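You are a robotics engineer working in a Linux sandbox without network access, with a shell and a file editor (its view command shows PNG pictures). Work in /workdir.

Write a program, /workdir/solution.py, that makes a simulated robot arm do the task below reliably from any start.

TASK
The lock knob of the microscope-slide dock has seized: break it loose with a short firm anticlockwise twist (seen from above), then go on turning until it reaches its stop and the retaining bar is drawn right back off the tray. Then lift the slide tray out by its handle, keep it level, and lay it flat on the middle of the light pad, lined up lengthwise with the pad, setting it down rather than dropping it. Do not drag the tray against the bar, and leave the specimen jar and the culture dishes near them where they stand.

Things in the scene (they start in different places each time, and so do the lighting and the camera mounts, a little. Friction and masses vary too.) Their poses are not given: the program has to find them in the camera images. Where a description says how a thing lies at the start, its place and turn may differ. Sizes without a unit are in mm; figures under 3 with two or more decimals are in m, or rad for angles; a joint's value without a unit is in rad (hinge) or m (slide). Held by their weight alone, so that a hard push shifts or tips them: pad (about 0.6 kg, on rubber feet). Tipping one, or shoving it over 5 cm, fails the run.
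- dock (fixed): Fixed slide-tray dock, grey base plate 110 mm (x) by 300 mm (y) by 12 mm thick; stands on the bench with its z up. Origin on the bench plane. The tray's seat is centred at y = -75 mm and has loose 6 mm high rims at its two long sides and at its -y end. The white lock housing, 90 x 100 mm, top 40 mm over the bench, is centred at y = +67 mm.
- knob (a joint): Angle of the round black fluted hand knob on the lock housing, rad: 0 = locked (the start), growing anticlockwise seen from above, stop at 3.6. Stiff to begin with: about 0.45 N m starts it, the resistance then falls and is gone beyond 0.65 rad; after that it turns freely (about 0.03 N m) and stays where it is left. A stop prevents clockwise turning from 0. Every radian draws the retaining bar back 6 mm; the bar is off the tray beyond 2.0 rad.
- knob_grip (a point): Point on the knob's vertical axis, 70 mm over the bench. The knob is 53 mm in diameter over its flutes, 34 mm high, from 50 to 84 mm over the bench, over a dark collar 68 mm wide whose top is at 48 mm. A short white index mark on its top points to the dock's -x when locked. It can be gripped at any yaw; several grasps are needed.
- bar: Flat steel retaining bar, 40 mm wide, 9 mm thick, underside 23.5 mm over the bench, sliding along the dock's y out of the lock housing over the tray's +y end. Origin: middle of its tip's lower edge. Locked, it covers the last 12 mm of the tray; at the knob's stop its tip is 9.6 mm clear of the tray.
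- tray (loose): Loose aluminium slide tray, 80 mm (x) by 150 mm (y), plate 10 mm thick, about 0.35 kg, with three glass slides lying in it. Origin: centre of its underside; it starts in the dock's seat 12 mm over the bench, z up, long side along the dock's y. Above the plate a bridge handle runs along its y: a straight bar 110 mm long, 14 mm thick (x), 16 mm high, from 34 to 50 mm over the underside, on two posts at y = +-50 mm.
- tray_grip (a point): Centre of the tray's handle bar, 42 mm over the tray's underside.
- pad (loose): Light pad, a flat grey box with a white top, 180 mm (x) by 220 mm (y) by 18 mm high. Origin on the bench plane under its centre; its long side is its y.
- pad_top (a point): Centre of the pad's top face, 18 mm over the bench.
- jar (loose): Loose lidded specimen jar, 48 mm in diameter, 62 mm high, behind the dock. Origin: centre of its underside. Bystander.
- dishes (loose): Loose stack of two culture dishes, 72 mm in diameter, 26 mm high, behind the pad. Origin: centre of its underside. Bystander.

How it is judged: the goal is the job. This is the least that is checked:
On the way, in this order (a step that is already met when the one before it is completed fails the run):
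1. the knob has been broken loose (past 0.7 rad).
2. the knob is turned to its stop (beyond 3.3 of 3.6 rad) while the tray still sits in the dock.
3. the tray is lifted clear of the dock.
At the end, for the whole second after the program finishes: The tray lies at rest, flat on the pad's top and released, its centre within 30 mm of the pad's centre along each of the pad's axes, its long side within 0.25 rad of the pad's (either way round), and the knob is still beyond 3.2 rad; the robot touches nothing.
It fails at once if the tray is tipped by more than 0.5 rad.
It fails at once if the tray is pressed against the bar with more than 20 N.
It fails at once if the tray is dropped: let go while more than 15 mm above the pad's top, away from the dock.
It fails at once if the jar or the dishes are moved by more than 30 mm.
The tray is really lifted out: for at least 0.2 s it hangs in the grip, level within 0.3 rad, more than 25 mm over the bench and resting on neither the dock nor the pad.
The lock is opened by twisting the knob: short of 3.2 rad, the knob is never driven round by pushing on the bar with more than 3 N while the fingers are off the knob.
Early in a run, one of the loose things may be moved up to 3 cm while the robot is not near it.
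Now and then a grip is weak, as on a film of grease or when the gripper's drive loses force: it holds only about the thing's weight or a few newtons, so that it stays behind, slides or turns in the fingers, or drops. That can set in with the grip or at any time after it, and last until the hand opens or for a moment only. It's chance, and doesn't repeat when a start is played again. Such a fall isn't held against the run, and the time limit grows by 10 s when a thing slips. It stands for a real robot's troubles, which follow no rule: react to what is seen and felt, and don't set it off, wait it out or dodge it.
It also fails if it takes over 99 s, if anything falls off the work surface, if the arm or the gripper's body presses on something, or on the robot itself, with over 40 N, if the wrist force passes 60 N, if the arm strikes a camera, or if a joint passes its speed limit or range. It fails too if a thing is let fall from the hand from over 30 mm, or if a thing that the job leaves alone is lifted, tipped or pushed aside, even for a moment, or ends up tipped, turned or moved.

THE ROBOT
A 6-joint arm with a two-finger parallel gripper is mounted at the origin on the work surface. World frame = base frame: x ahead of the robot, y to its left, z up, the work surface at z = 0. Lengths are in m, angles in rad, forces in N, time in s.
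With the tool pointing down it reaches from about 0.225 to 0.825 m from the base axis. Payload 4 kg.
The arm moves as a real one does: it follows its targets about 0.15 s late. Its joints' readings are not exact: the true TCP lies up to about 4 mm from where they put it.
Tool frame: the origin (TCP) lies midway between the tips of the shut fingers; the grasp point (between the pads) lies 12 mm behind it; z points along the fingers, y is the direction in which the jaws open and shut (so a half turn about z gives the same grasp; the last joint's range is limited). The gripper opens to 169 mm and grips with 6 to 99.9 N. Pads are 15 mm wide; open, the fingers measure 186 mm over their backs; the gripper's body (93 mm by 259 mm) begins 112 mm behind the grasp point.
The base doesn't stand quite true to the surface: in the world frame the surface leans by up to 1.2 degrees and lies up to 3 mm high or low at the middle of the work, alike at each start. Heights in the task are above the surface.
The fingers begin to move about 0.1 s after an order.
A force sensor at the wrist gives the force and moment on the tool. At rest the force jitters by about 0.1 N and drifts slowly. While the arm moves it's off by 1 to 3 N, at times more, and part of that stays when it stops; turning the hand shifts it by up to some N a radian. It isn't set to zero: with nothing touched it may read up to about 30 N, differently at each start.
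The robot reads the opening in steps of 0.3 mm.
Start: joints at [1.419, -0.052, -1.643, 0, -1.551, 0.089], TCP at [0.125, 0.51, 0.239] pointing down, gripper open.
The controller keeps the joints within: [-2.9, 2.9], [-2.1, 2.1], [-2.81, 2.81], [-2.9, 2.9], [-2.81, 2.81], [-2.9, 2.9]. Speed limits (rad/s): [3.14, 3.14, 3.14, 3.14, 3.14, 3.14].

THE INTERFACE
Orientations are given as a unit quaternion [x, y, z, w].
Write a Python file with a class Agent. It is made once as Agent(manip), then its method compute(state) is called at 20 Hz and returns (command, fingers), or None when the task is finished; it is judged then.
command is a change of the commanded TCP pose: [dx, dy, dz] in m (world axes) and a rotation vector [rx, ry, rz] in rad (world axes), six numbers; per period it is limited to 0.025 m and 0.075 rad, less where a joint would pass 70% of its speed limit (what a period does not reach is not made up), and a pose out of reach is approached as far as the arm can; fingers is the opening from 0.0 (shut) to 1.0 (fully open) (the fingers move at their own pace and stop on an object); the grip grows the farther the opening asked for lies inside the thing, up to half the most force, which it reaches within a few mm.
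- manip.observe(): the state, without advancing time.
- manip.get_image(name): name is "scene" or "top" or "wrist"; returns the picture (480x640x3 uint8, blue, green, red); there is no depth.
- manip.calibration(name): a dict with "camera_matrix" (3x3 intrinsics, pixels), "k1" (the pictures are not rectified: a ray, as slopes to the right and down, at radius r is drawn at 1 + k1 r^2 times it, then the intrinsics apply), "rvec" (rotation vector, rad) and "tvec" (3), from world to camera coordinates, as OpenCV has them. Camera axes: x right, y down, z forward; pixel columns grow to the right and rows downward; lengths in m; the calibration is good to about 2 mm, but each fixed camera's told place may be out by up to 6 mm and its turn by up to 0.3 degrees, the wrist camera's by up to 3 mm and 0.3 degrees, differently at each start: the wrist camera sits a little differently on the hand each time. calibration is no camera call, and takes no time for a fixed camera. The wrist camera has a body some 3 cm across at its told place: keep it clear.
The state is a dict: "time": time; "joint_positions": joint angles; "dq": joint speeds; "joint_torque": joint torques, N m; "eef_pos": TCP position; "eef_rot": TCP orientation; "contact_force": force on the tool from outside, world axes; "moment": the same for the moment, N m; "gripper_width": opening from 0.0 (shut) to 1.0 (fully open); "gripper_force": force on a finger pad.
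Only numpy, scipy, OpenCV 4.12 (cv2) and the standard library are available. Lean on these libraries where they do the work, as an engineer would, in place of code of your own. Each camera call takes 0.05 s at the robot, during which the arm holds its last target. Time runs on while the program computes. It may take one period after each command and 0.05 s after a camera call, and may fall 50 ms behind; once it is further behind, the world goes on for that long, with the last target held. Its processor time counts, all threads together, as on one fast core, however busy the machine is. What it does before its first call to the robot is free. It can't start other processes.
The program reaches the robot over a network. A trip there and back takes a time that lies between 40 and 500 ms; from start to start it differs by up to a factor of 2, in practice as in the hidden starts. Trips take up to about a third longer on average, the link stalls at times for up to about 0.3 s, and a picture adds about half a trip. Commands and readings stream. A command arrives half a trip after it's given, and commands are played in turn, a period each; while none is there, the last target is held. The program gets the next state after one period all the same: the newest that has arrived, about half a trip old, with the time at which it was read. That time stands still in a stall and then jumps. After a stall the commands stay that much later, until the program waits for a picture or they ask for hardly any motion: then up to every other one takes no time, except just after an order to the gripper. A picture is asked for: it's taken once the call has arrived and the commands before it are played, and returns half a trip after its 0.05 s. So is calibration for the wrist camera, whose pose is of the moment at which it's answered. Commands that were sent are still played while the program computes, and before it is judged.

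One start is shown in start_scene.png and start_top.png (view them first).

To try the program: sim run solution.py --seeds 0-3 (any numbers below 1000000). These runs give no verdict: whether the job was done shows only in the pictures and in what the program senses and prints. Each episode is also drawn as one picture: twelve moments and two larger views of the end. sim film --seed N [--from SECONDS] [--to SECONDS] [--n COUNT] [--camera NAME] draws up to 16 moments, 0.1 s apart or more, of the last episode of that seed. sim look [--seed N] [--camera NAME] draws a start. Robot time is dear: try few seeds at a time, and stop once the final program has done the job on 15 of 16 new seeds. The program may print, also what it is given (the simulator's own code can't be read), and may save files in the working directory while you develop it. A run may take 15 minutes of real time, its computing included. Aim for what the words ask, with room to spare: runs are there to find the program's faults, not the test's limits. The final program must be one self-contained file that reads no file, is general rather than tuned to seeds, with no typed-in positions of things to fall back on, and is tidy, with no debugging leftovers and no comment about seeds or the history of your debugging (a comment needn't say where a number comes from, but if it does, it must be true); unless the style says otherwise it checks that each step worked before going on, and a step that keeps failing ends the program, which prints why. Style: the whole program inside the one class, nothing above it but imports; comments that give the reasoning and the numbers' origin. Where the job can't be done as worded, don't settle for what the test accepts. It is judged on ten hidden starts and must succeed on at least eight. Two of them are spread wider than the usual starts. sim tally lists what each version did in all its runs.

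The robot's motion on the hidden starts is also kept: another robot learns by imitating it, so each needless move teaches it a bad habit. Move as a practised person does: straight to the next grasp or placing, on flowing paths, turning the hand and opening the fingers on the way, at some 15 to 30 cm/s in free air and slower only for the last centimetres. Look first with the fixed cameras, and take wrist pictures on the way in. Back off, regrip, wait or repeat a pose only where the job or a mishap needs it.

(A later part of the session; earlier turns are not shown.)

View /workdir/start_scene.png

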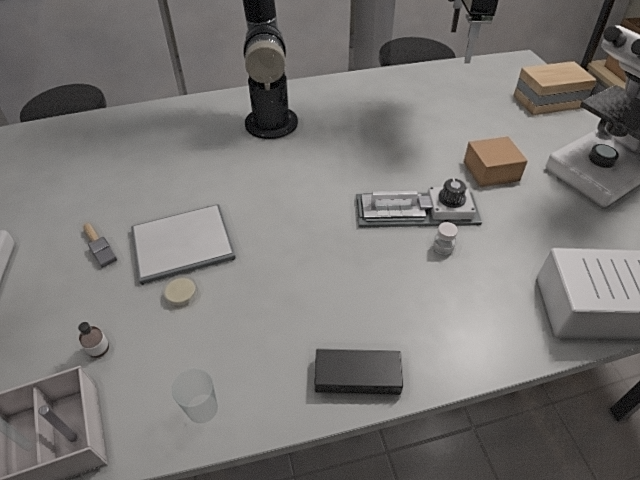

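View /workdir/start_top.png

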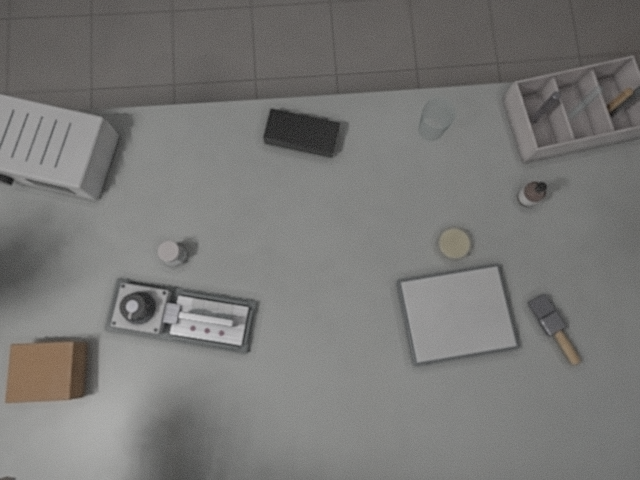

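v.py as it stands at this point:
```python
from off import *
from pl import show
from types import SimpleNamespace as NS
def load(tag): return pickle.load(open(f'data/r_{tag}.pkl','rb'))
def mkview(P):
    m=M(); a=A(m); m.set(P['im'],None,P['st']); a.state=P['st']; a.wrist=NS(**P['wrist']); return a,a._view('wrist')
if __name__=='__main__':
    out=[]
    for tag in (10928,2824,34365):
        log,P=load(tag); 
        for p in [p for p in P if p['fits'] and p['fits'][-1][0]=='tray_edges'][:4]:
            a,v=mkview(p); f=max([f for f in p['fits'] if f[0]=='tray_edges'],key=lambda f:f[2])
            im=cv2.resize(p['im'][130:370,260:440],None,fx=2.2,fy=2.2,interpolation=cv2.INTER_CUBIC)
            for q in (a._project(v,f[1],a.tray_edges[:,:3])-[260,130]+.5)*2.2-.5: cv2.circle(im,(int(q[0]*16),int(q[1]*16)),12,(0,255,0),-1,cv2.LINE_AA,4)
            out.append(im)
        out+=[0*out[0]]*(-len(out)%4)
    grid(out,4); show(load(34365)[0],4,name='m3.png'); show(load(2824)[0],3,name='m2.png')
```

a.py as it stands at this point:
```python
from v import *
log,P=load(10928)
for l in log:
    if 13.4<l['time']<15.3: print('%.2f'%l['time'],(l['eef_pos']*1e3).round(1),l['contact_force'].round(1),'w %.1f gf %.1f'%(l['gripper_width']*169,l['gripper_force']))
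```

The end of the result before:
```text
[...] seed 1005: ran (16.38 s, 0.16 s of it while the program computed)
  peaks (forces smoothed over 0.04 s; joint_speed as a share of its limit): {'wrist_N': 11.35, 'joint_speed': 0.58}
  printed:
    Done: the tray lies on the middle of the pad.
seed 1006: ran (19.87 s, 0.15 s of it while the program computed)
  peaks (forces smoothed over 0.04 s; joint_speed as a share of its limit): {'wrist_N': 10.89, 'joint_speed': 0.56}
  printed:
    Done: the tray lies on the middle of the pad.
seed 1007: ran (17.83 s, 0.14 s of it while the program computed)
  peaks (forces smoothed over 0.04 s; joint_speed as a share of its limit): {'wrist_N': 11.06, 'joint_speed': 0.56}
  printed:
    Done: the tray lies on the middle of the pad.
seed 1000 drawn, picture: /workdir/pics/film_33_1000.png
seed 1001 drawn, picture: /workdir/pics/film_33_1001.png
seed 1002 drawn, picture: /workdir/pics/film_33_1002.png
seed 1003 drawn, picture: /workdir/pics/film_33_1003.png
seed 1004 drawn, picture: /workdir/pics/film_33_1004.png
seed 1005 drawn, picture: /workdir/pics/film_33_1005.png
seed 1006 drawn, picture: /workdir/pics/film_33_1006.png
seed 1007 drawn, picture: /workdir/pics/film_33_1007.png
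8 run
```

```bash
cd /workdir; cat > a.py <<'E'
from v import *
import glob
def contrast(a,v,dock):
    an=np.arange(0,6.28,.01); rays=-np.c_[np.cos(an),np.sin(an),0*an]; pts=np.linspace(.015,.021,5)[:,None,None]*rays+[0,.067,.085]
    l=a._sample(v,0,a._project(v,dock,pts)).mean(0); return round(float(np.nanmax(l-np.nanmedian(l))),2)
r=[]
for f in glob.glob('data/r_*.pkl'):
    for p in pickle.load(open(f,'rb'))[1]:
        F=[x for x in p['fits'] if x[0]=='dock_marks' and x[2]>.8]
        if F: a,v=mkview(p); r.append(contrast(a,v,F[-1][1]))
print(sorted(r))
E
python3 a.py; sim film --seed 1003 --from 10.5 --to 16.5 --n 16 --camera wrist
```

```text
[0.56, 0.6, 0.61, 0.66, 0.69, 0.7, 0.71, 0.73, 0.74, 0.77, 0.82, 0.83, 0.83, 0.84, 0.91, 0.92, 0.95, 0.96, 0.97, 1.0, 1.01, 1.02, 1.03, 1.07, 1.09, 1.12, 1.16, 1.18]
picture: /workdir/pics/part_1_1003.png
```

```bash
cd /workdir; sim run solution.py --seeds 1008-1015 | grep -v drawn; python3 - <<'E'
import cv2,glob,numpy as np
I=[cv2.resize(cv2.imread(sorted(glob.glob(f'pics/film_*_{s}.png'))[-1])[675:],None,fx=.55,fy=.55,interpolation=cv2.INTER_AREA) for s in range(1000,1016)]
for n,J in (('m.png',I[:8]),('m2.png',I[8:])): cv2.imwrite(n,np.vstack([np.hstack(J[i:i+2]) for i in range(0,8,2)]))
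E
```

View /workdir/m.png

View /workdir/m2.png

View /workdir/pics/part_1_1003.png

```text
seed 1008: ran (18.41 s, 0.16 s of it while the program computed)
  peaks (forces smoothed over 0.04 s; joint_speed as a share of its limit): {'wrist_N': 10.72, 'joint_speed': 0.55}
  printed:
    Done: the tray lies on the middle of the pad.
seed 1009: ran (18.08 s, 0.15 s of it while the program computed)
  peaks (forces smoothed over 0.04 s; joint_speed as a share of its limit): {'wrist_N': 15.85, 'joint_speed': 0.55}
  printed:
    Done: the tray lies on the middle of the pad.
seed 1010: ran (17.67 s, 0.17 s of it while the program computed)
  peaks (forces smoothed over 0.04 s; joint_speed as a share of its limit): {'wrist_N': 15.97, 'joint_speed': 0.55}
  printed:
    Done: the tray lies on the middle of the pad.
seed 1011: ran (17.69 s, 0.17 s of it while the program computed)
  peaks (forces smoothed over 0.04 s; joint_speed as a share of its limit): {'wrist_N': 10.52, 'joint_speed': 0.58}
  printed:
    Done: the tray lies on the middle of the pad.
seed 1012: ran (18.58 s, 0.13 s of it while the program computed)
  peaks (forces smoothed over 0.04 s; joint_speed as a share of its limit): {'wrist_N': 16.57, 'joint_speed': 0.55}
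  printed:
    Done: the tray lies on the middle of the pad.
seed 1013: ran (17.6 s, 0.14 s of it while the program computed)
  peaks (forces smoothed over 0.04 s; joint_speed as a share of its limit): {'wrist_N': 11.86, 'joint_speed': 0.57}
  printed:
    Done: the tray lies on the middle of the pad.
seed 1014: ran (19.41 s, 0.15 s of it while the program computed)
  peaks (forces smoothed over 0.04 s; joint_speed as a share of its limit): {'wrist_N': 8.88, 'joint_speed': 0.55}
  printed:
    Done: the tray lies on the middle of the pad.
seed 1015: ran (18.67 s, 0.15 s of it while the program computed)
  peaks (forces smoothed over 0.04 s; joint_speed as a share of its limit): {'wrist_N': 33.06, 'joint_speed': 0.51}
  printed:
    Done: the tray lies on the middle of the pad.
8 run
```

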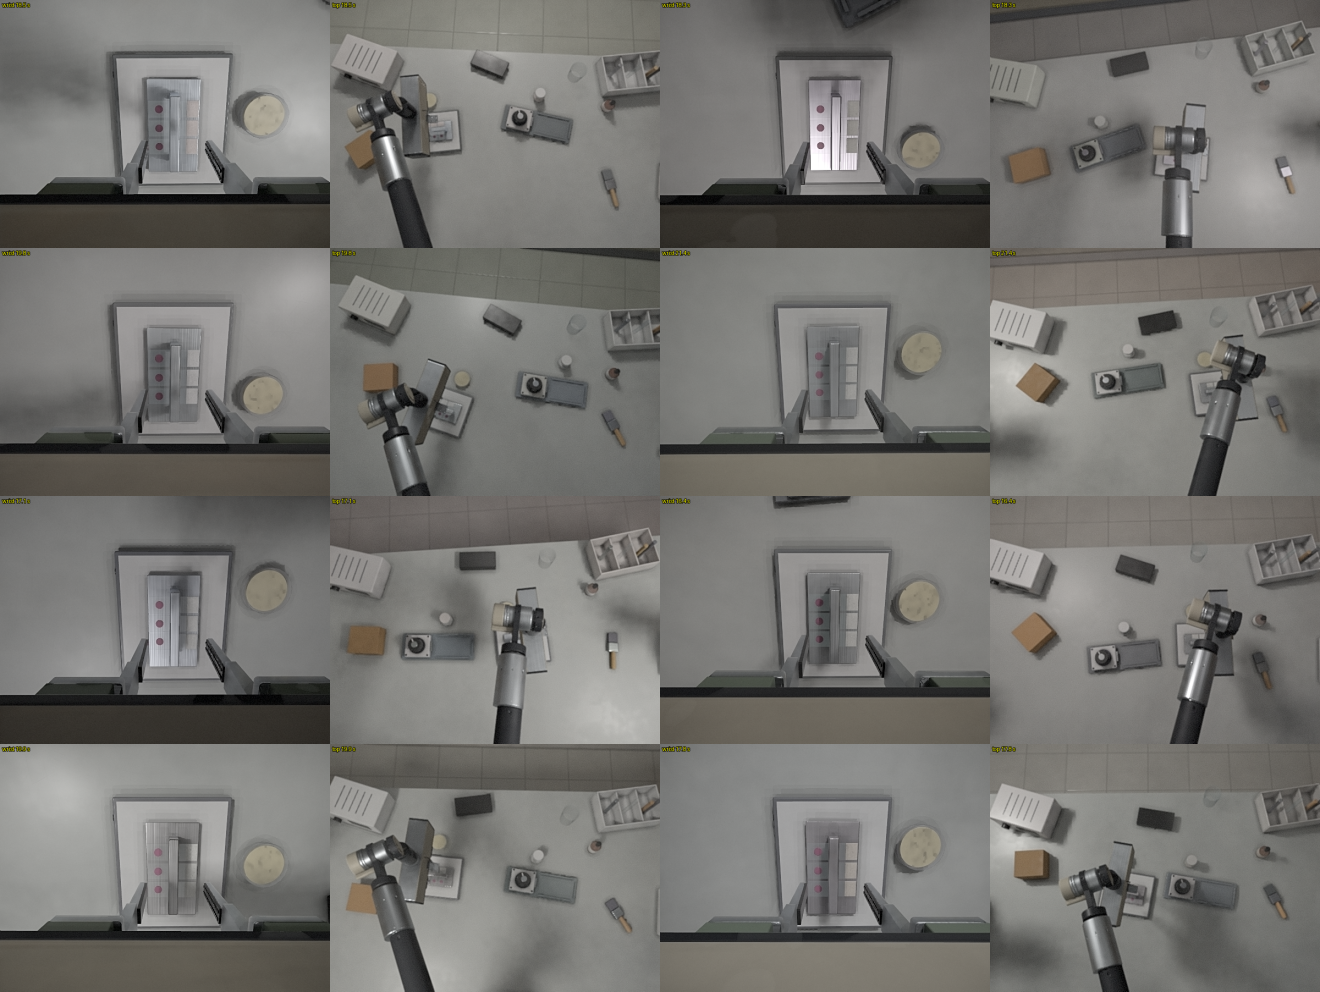

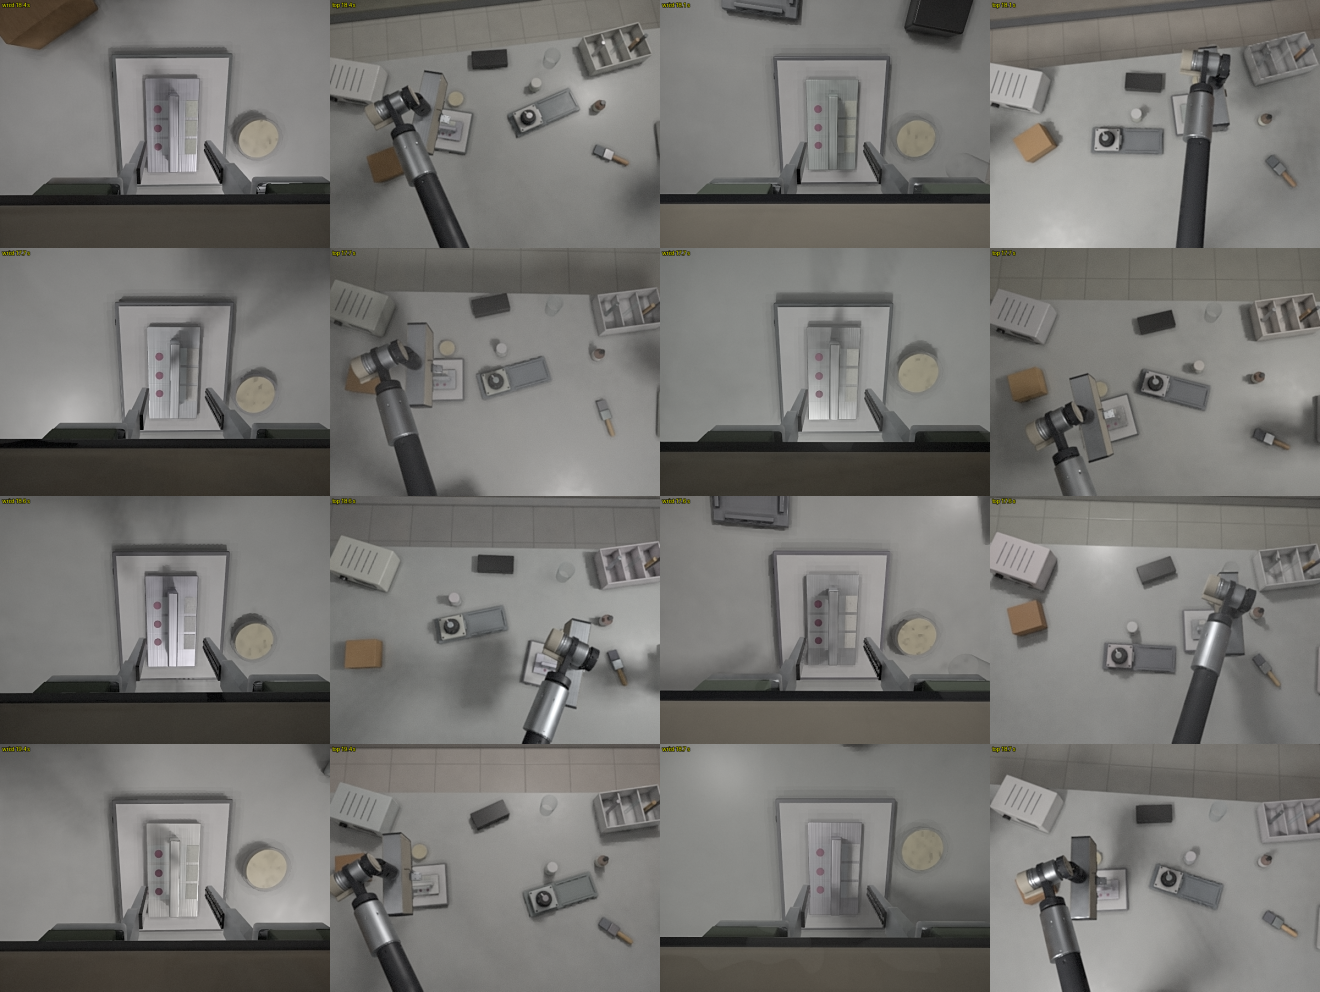

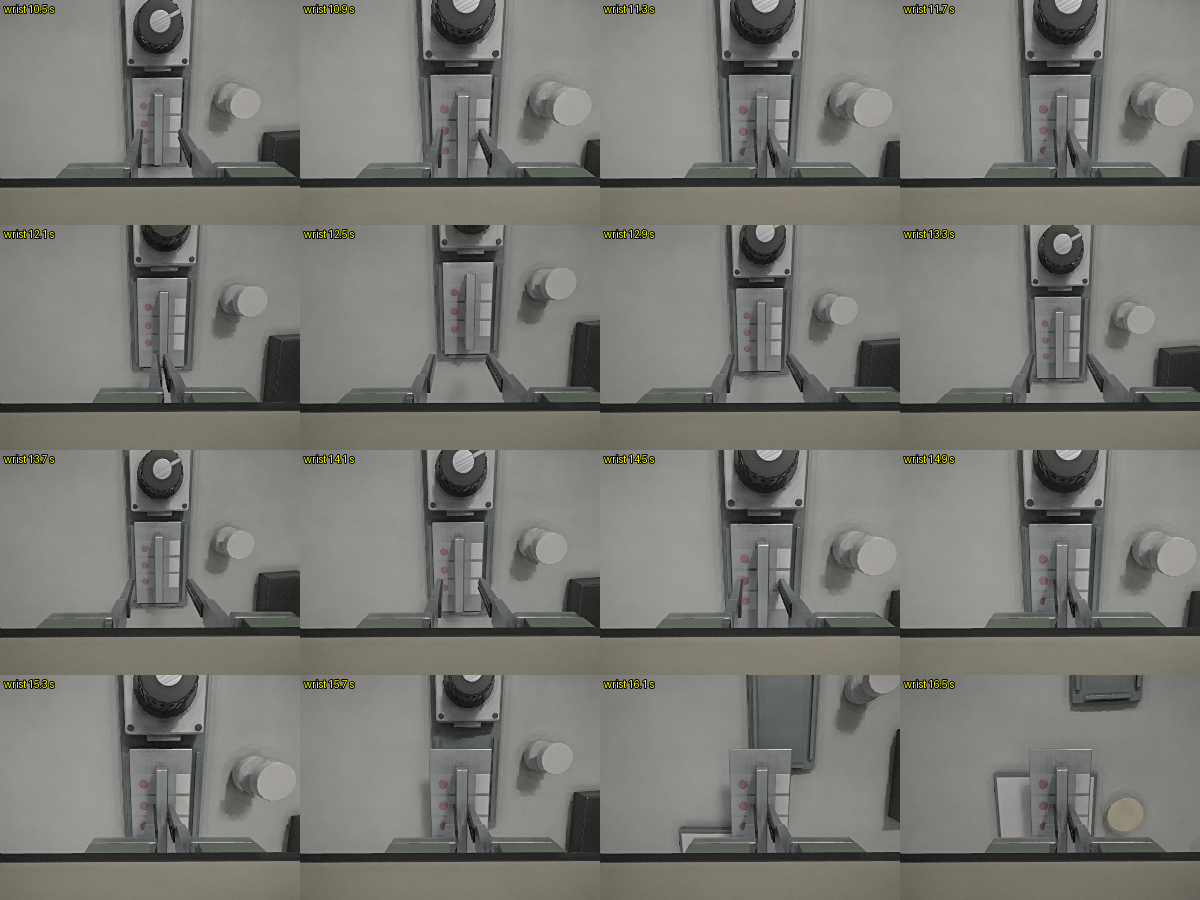

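```bash
cd /workdir; sim film --seed 1015 --from 11 --to 18.5 --n 16 --camera wrist; (cat solution.py wrap.txt; echo "VERB=True") > dbg.py; sim run dbg.py --seeds 1015 | tee o.txt; python3 -c "
from v import *
tag=[l.split()[1] for l in open('o.txt') if 'tag' in l][0]; show(load(tag)[0],4,name='m3.png')"
```

View /workdir/m3.png

```text
picture: /workdir/pics/part_2_1015.png
seed 1015: ran (18.32 s, 0.13 s of it while the program computed)
  peaks (forces smoothed over 0.04 s; joint_speed as a share of its limit): {'wrist_N': 10.95, 'joint_speed': 0.52}
  printed:
    0.31 wrist finger_edges [0.0012 0.0019 0.0004 0.001  0.     0.    ] 1.00
    0.55 top dock_outline [ 0.5349 -0.1397  0.     -0.2271  0.      0.    ] 0.90
    0.55 top pad_edges [0.4901 0.2044 0.     0.1128 0.     0.    ] 0.99
    4.26 wrist dock_marks [ 0.5358 -0.1439 -0.0029 -0.2377  0.0125  0.0054] 1.00
    4.26 wrist dock_marks [ 0.5358 -0.1439 -0.0029 -0.2377  0.0125  0.0054] 1.00
       twist True 3.6
    10.32 wrist dock_marks [ 0.5348 -0.1442 -0.003  -0.2405  0.0125  0.0054] 0.97
       knob True 3.6
    10.32 wrist tray_edges [ 0.5165 -0.2171  0.0083 -0.237   0.0125  0.0054] 0.81
    11.40 top pad_edges [0.4901 0.2045 0.     0.1133 0.     0.    ] 0.99
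    14.36 wrist pad_edges [0.489  0.1968 0.0015 0.1234 0.0123 0.0053] 1.00
    14.36 wrist tray_edges [-0.0002 -0.0006 -0.0012  0.     -0.0096  0.    ] 0.73
       touch dz mm -0.4
    16.95 wrist tray_edges [0.4887 0.1961 0.0178 0.1244 0.0102 0.0116] 0.73
    16.95 wrist pad_edges [0.489  0.1969 0.0024 0.1236 0.0124 0.0054] 1.00
       on pad [-0.0005 -0.0006  0.0154  0.0007 -0.0014  0.0064]
    Done: the tray lies on the middle of the pad.
    tag 29074
seed 1015 drawn, picture: /workdir/pics/film_42_1015.png
1 run
```

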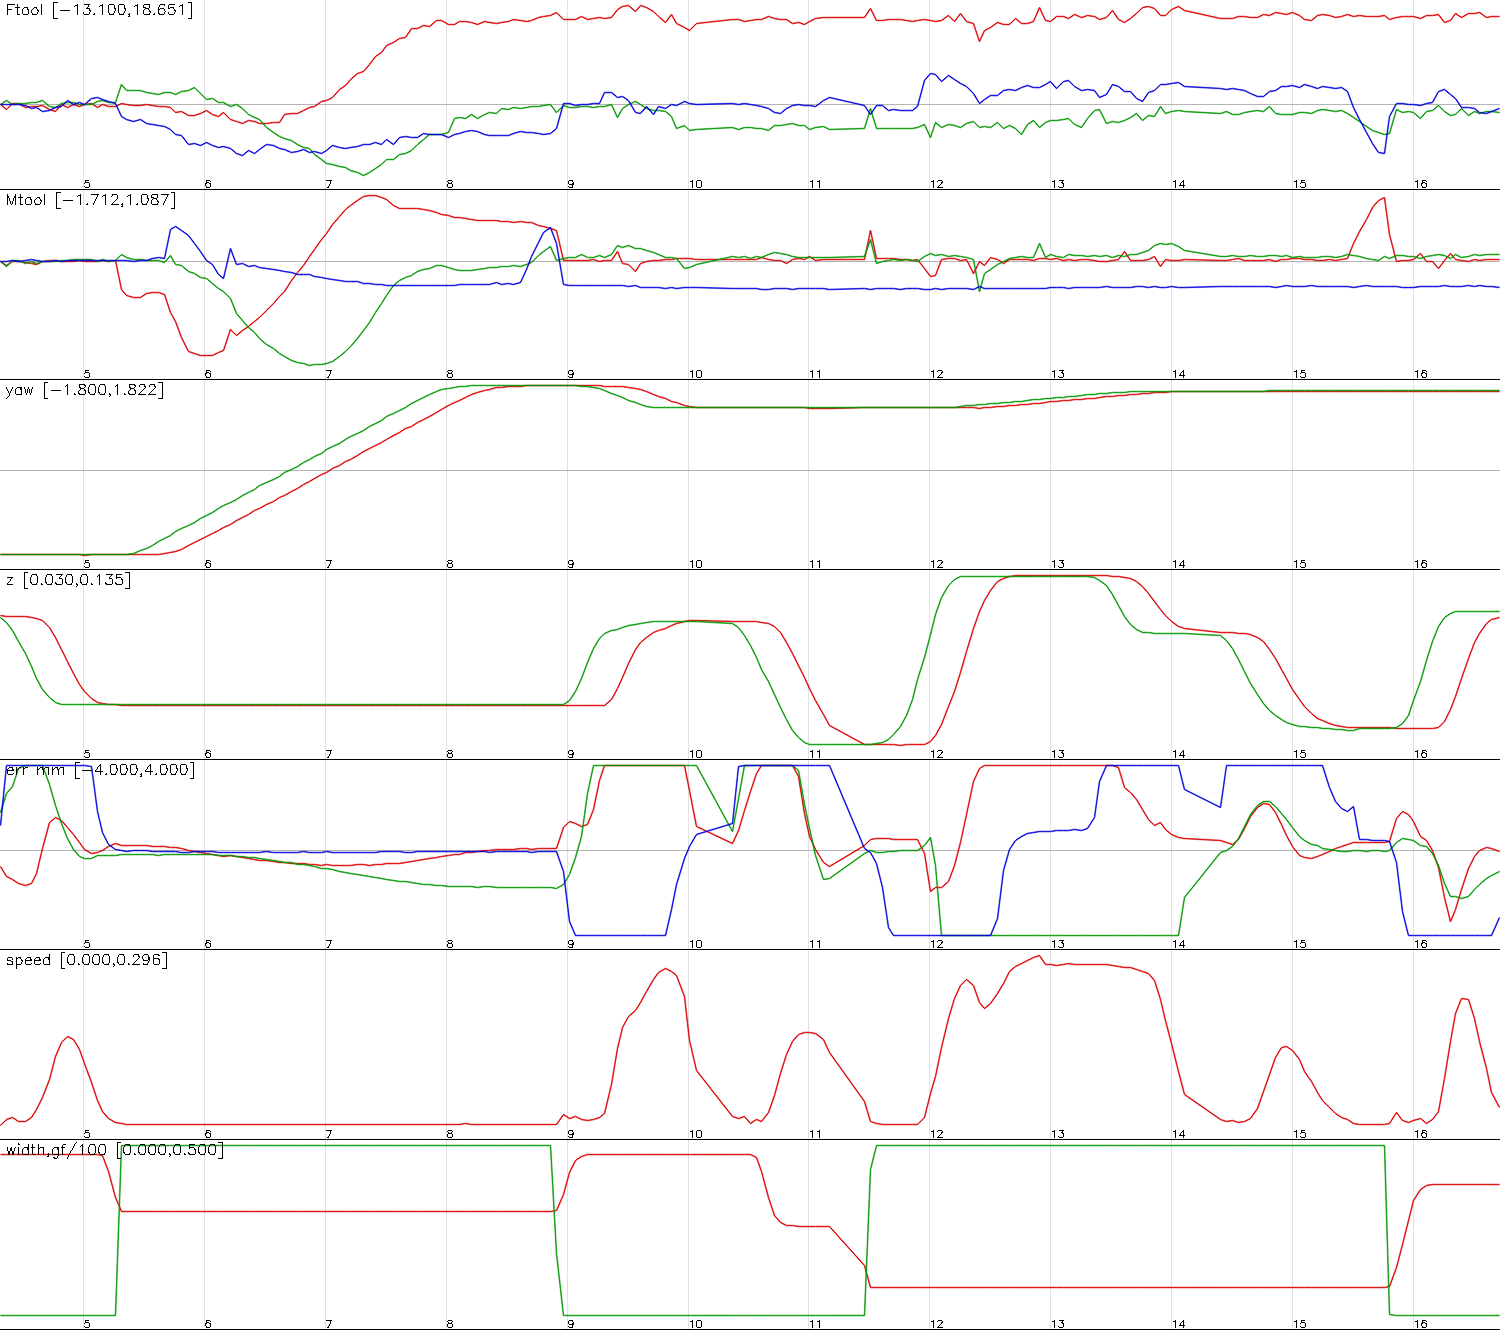

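View /workdir/pics/part_2_1015.png

```bash
cd /workdir; ls pics/*1015*; sim tally solution.py
```

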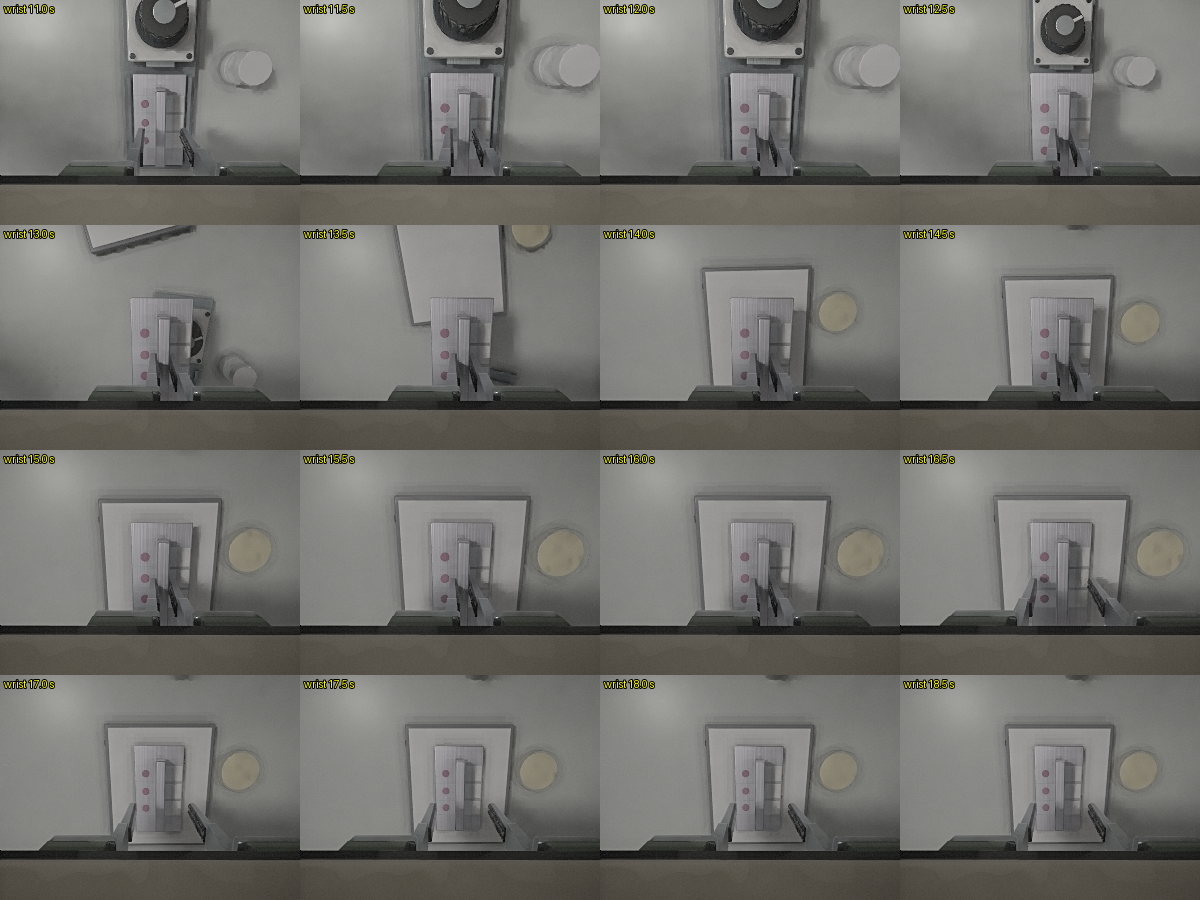

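```text
pics/film_41_1015.png
pics/film_42_1015.png
pics/part_2_1015.png
versions 1-1: 2 runs
version 2, probe1.py: 1 runs, on seeds 0; peak wrist force 2 N, highest fall 0 mm, largest shift of a thing to be left alone 0 mm
version 3, probe2.py: 1 runs, on seeds 0; peak wrist force 14 N, highest fall 0 mm, largest shift of a thing to be left alone 0 mm
version 4, dbg.py: 3 runs, on seeds 1-3; peak wrist force 20 N, highest fall 34 mm, largest shift of a thing to be left alone 0 mm
version 5, dbg.py: 5 runs, on seeds 2-6; peak wrist force 16 N, highest fall 0 mm, largest shift of a thing to be left alone 0 mm
version 6, dbg.py: 8 runs, on seeds 6-13; peak wrist force 14 N, highest fall 0 mm, largest shift of a thing to be left alone 0 mm
version 7, iA.py: 1 runs, on seeds 6; peak wrist force 9 N, highest fall 38 mm, largest shift of a thing to be left alone 0 mm
version 8, iB.py: 1 runs, on seeds 3; peak wrist force 8 N, highest fall 69 mm, largest shift of a thing to be left alone 0 mm
version 9, iA.py: 1 runs, on seeds 5; peak wrist force 12 N, highest fall 70 mm, largest shift of a thing to be left alone 0 mm
version 10, iB.py: 1 runs, on seeds 2; peak wrist force 17 N, highest fall 52 mm, largest shift of a thing to be left alone 0 mm
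version 11, iC.py: 1 runs, on seeds 1; peak wrist force 10 N, highest fall 0 mm, largest shift of a thing to be left alone 0 mm
version 12, solution.py as it stands: 16 runs, on seeds 1000-1015; peak wrist force 33 N, highest fall 0 mm, largest shift of a thing to be left alone 0 mm
version 13, dbg.py: 1 runs, on seeds 1015; peak wrist force 11 N, highest fall 0 mm, largest shift of a thing to be left alone 0 mm
```

```bash
cd /workdir; mkdir -p dev; for f in *.py *.txt m.png m2.png m3.png data; do [ "$f" = solution.py ] || mv "$f" dev/; done; rm -rf __pycache__; ls; sim tally solution.py | grep "as it stands"
```

```text
dev
pics
solution.py
start_scene.png
start_top.png
version 12, solution.py as it stands: 16 runs, on seeds 1000-1015; peak wrist force 33 N, highest fall 0 mm, largest shift of a thing to be left alone 0 mm
```

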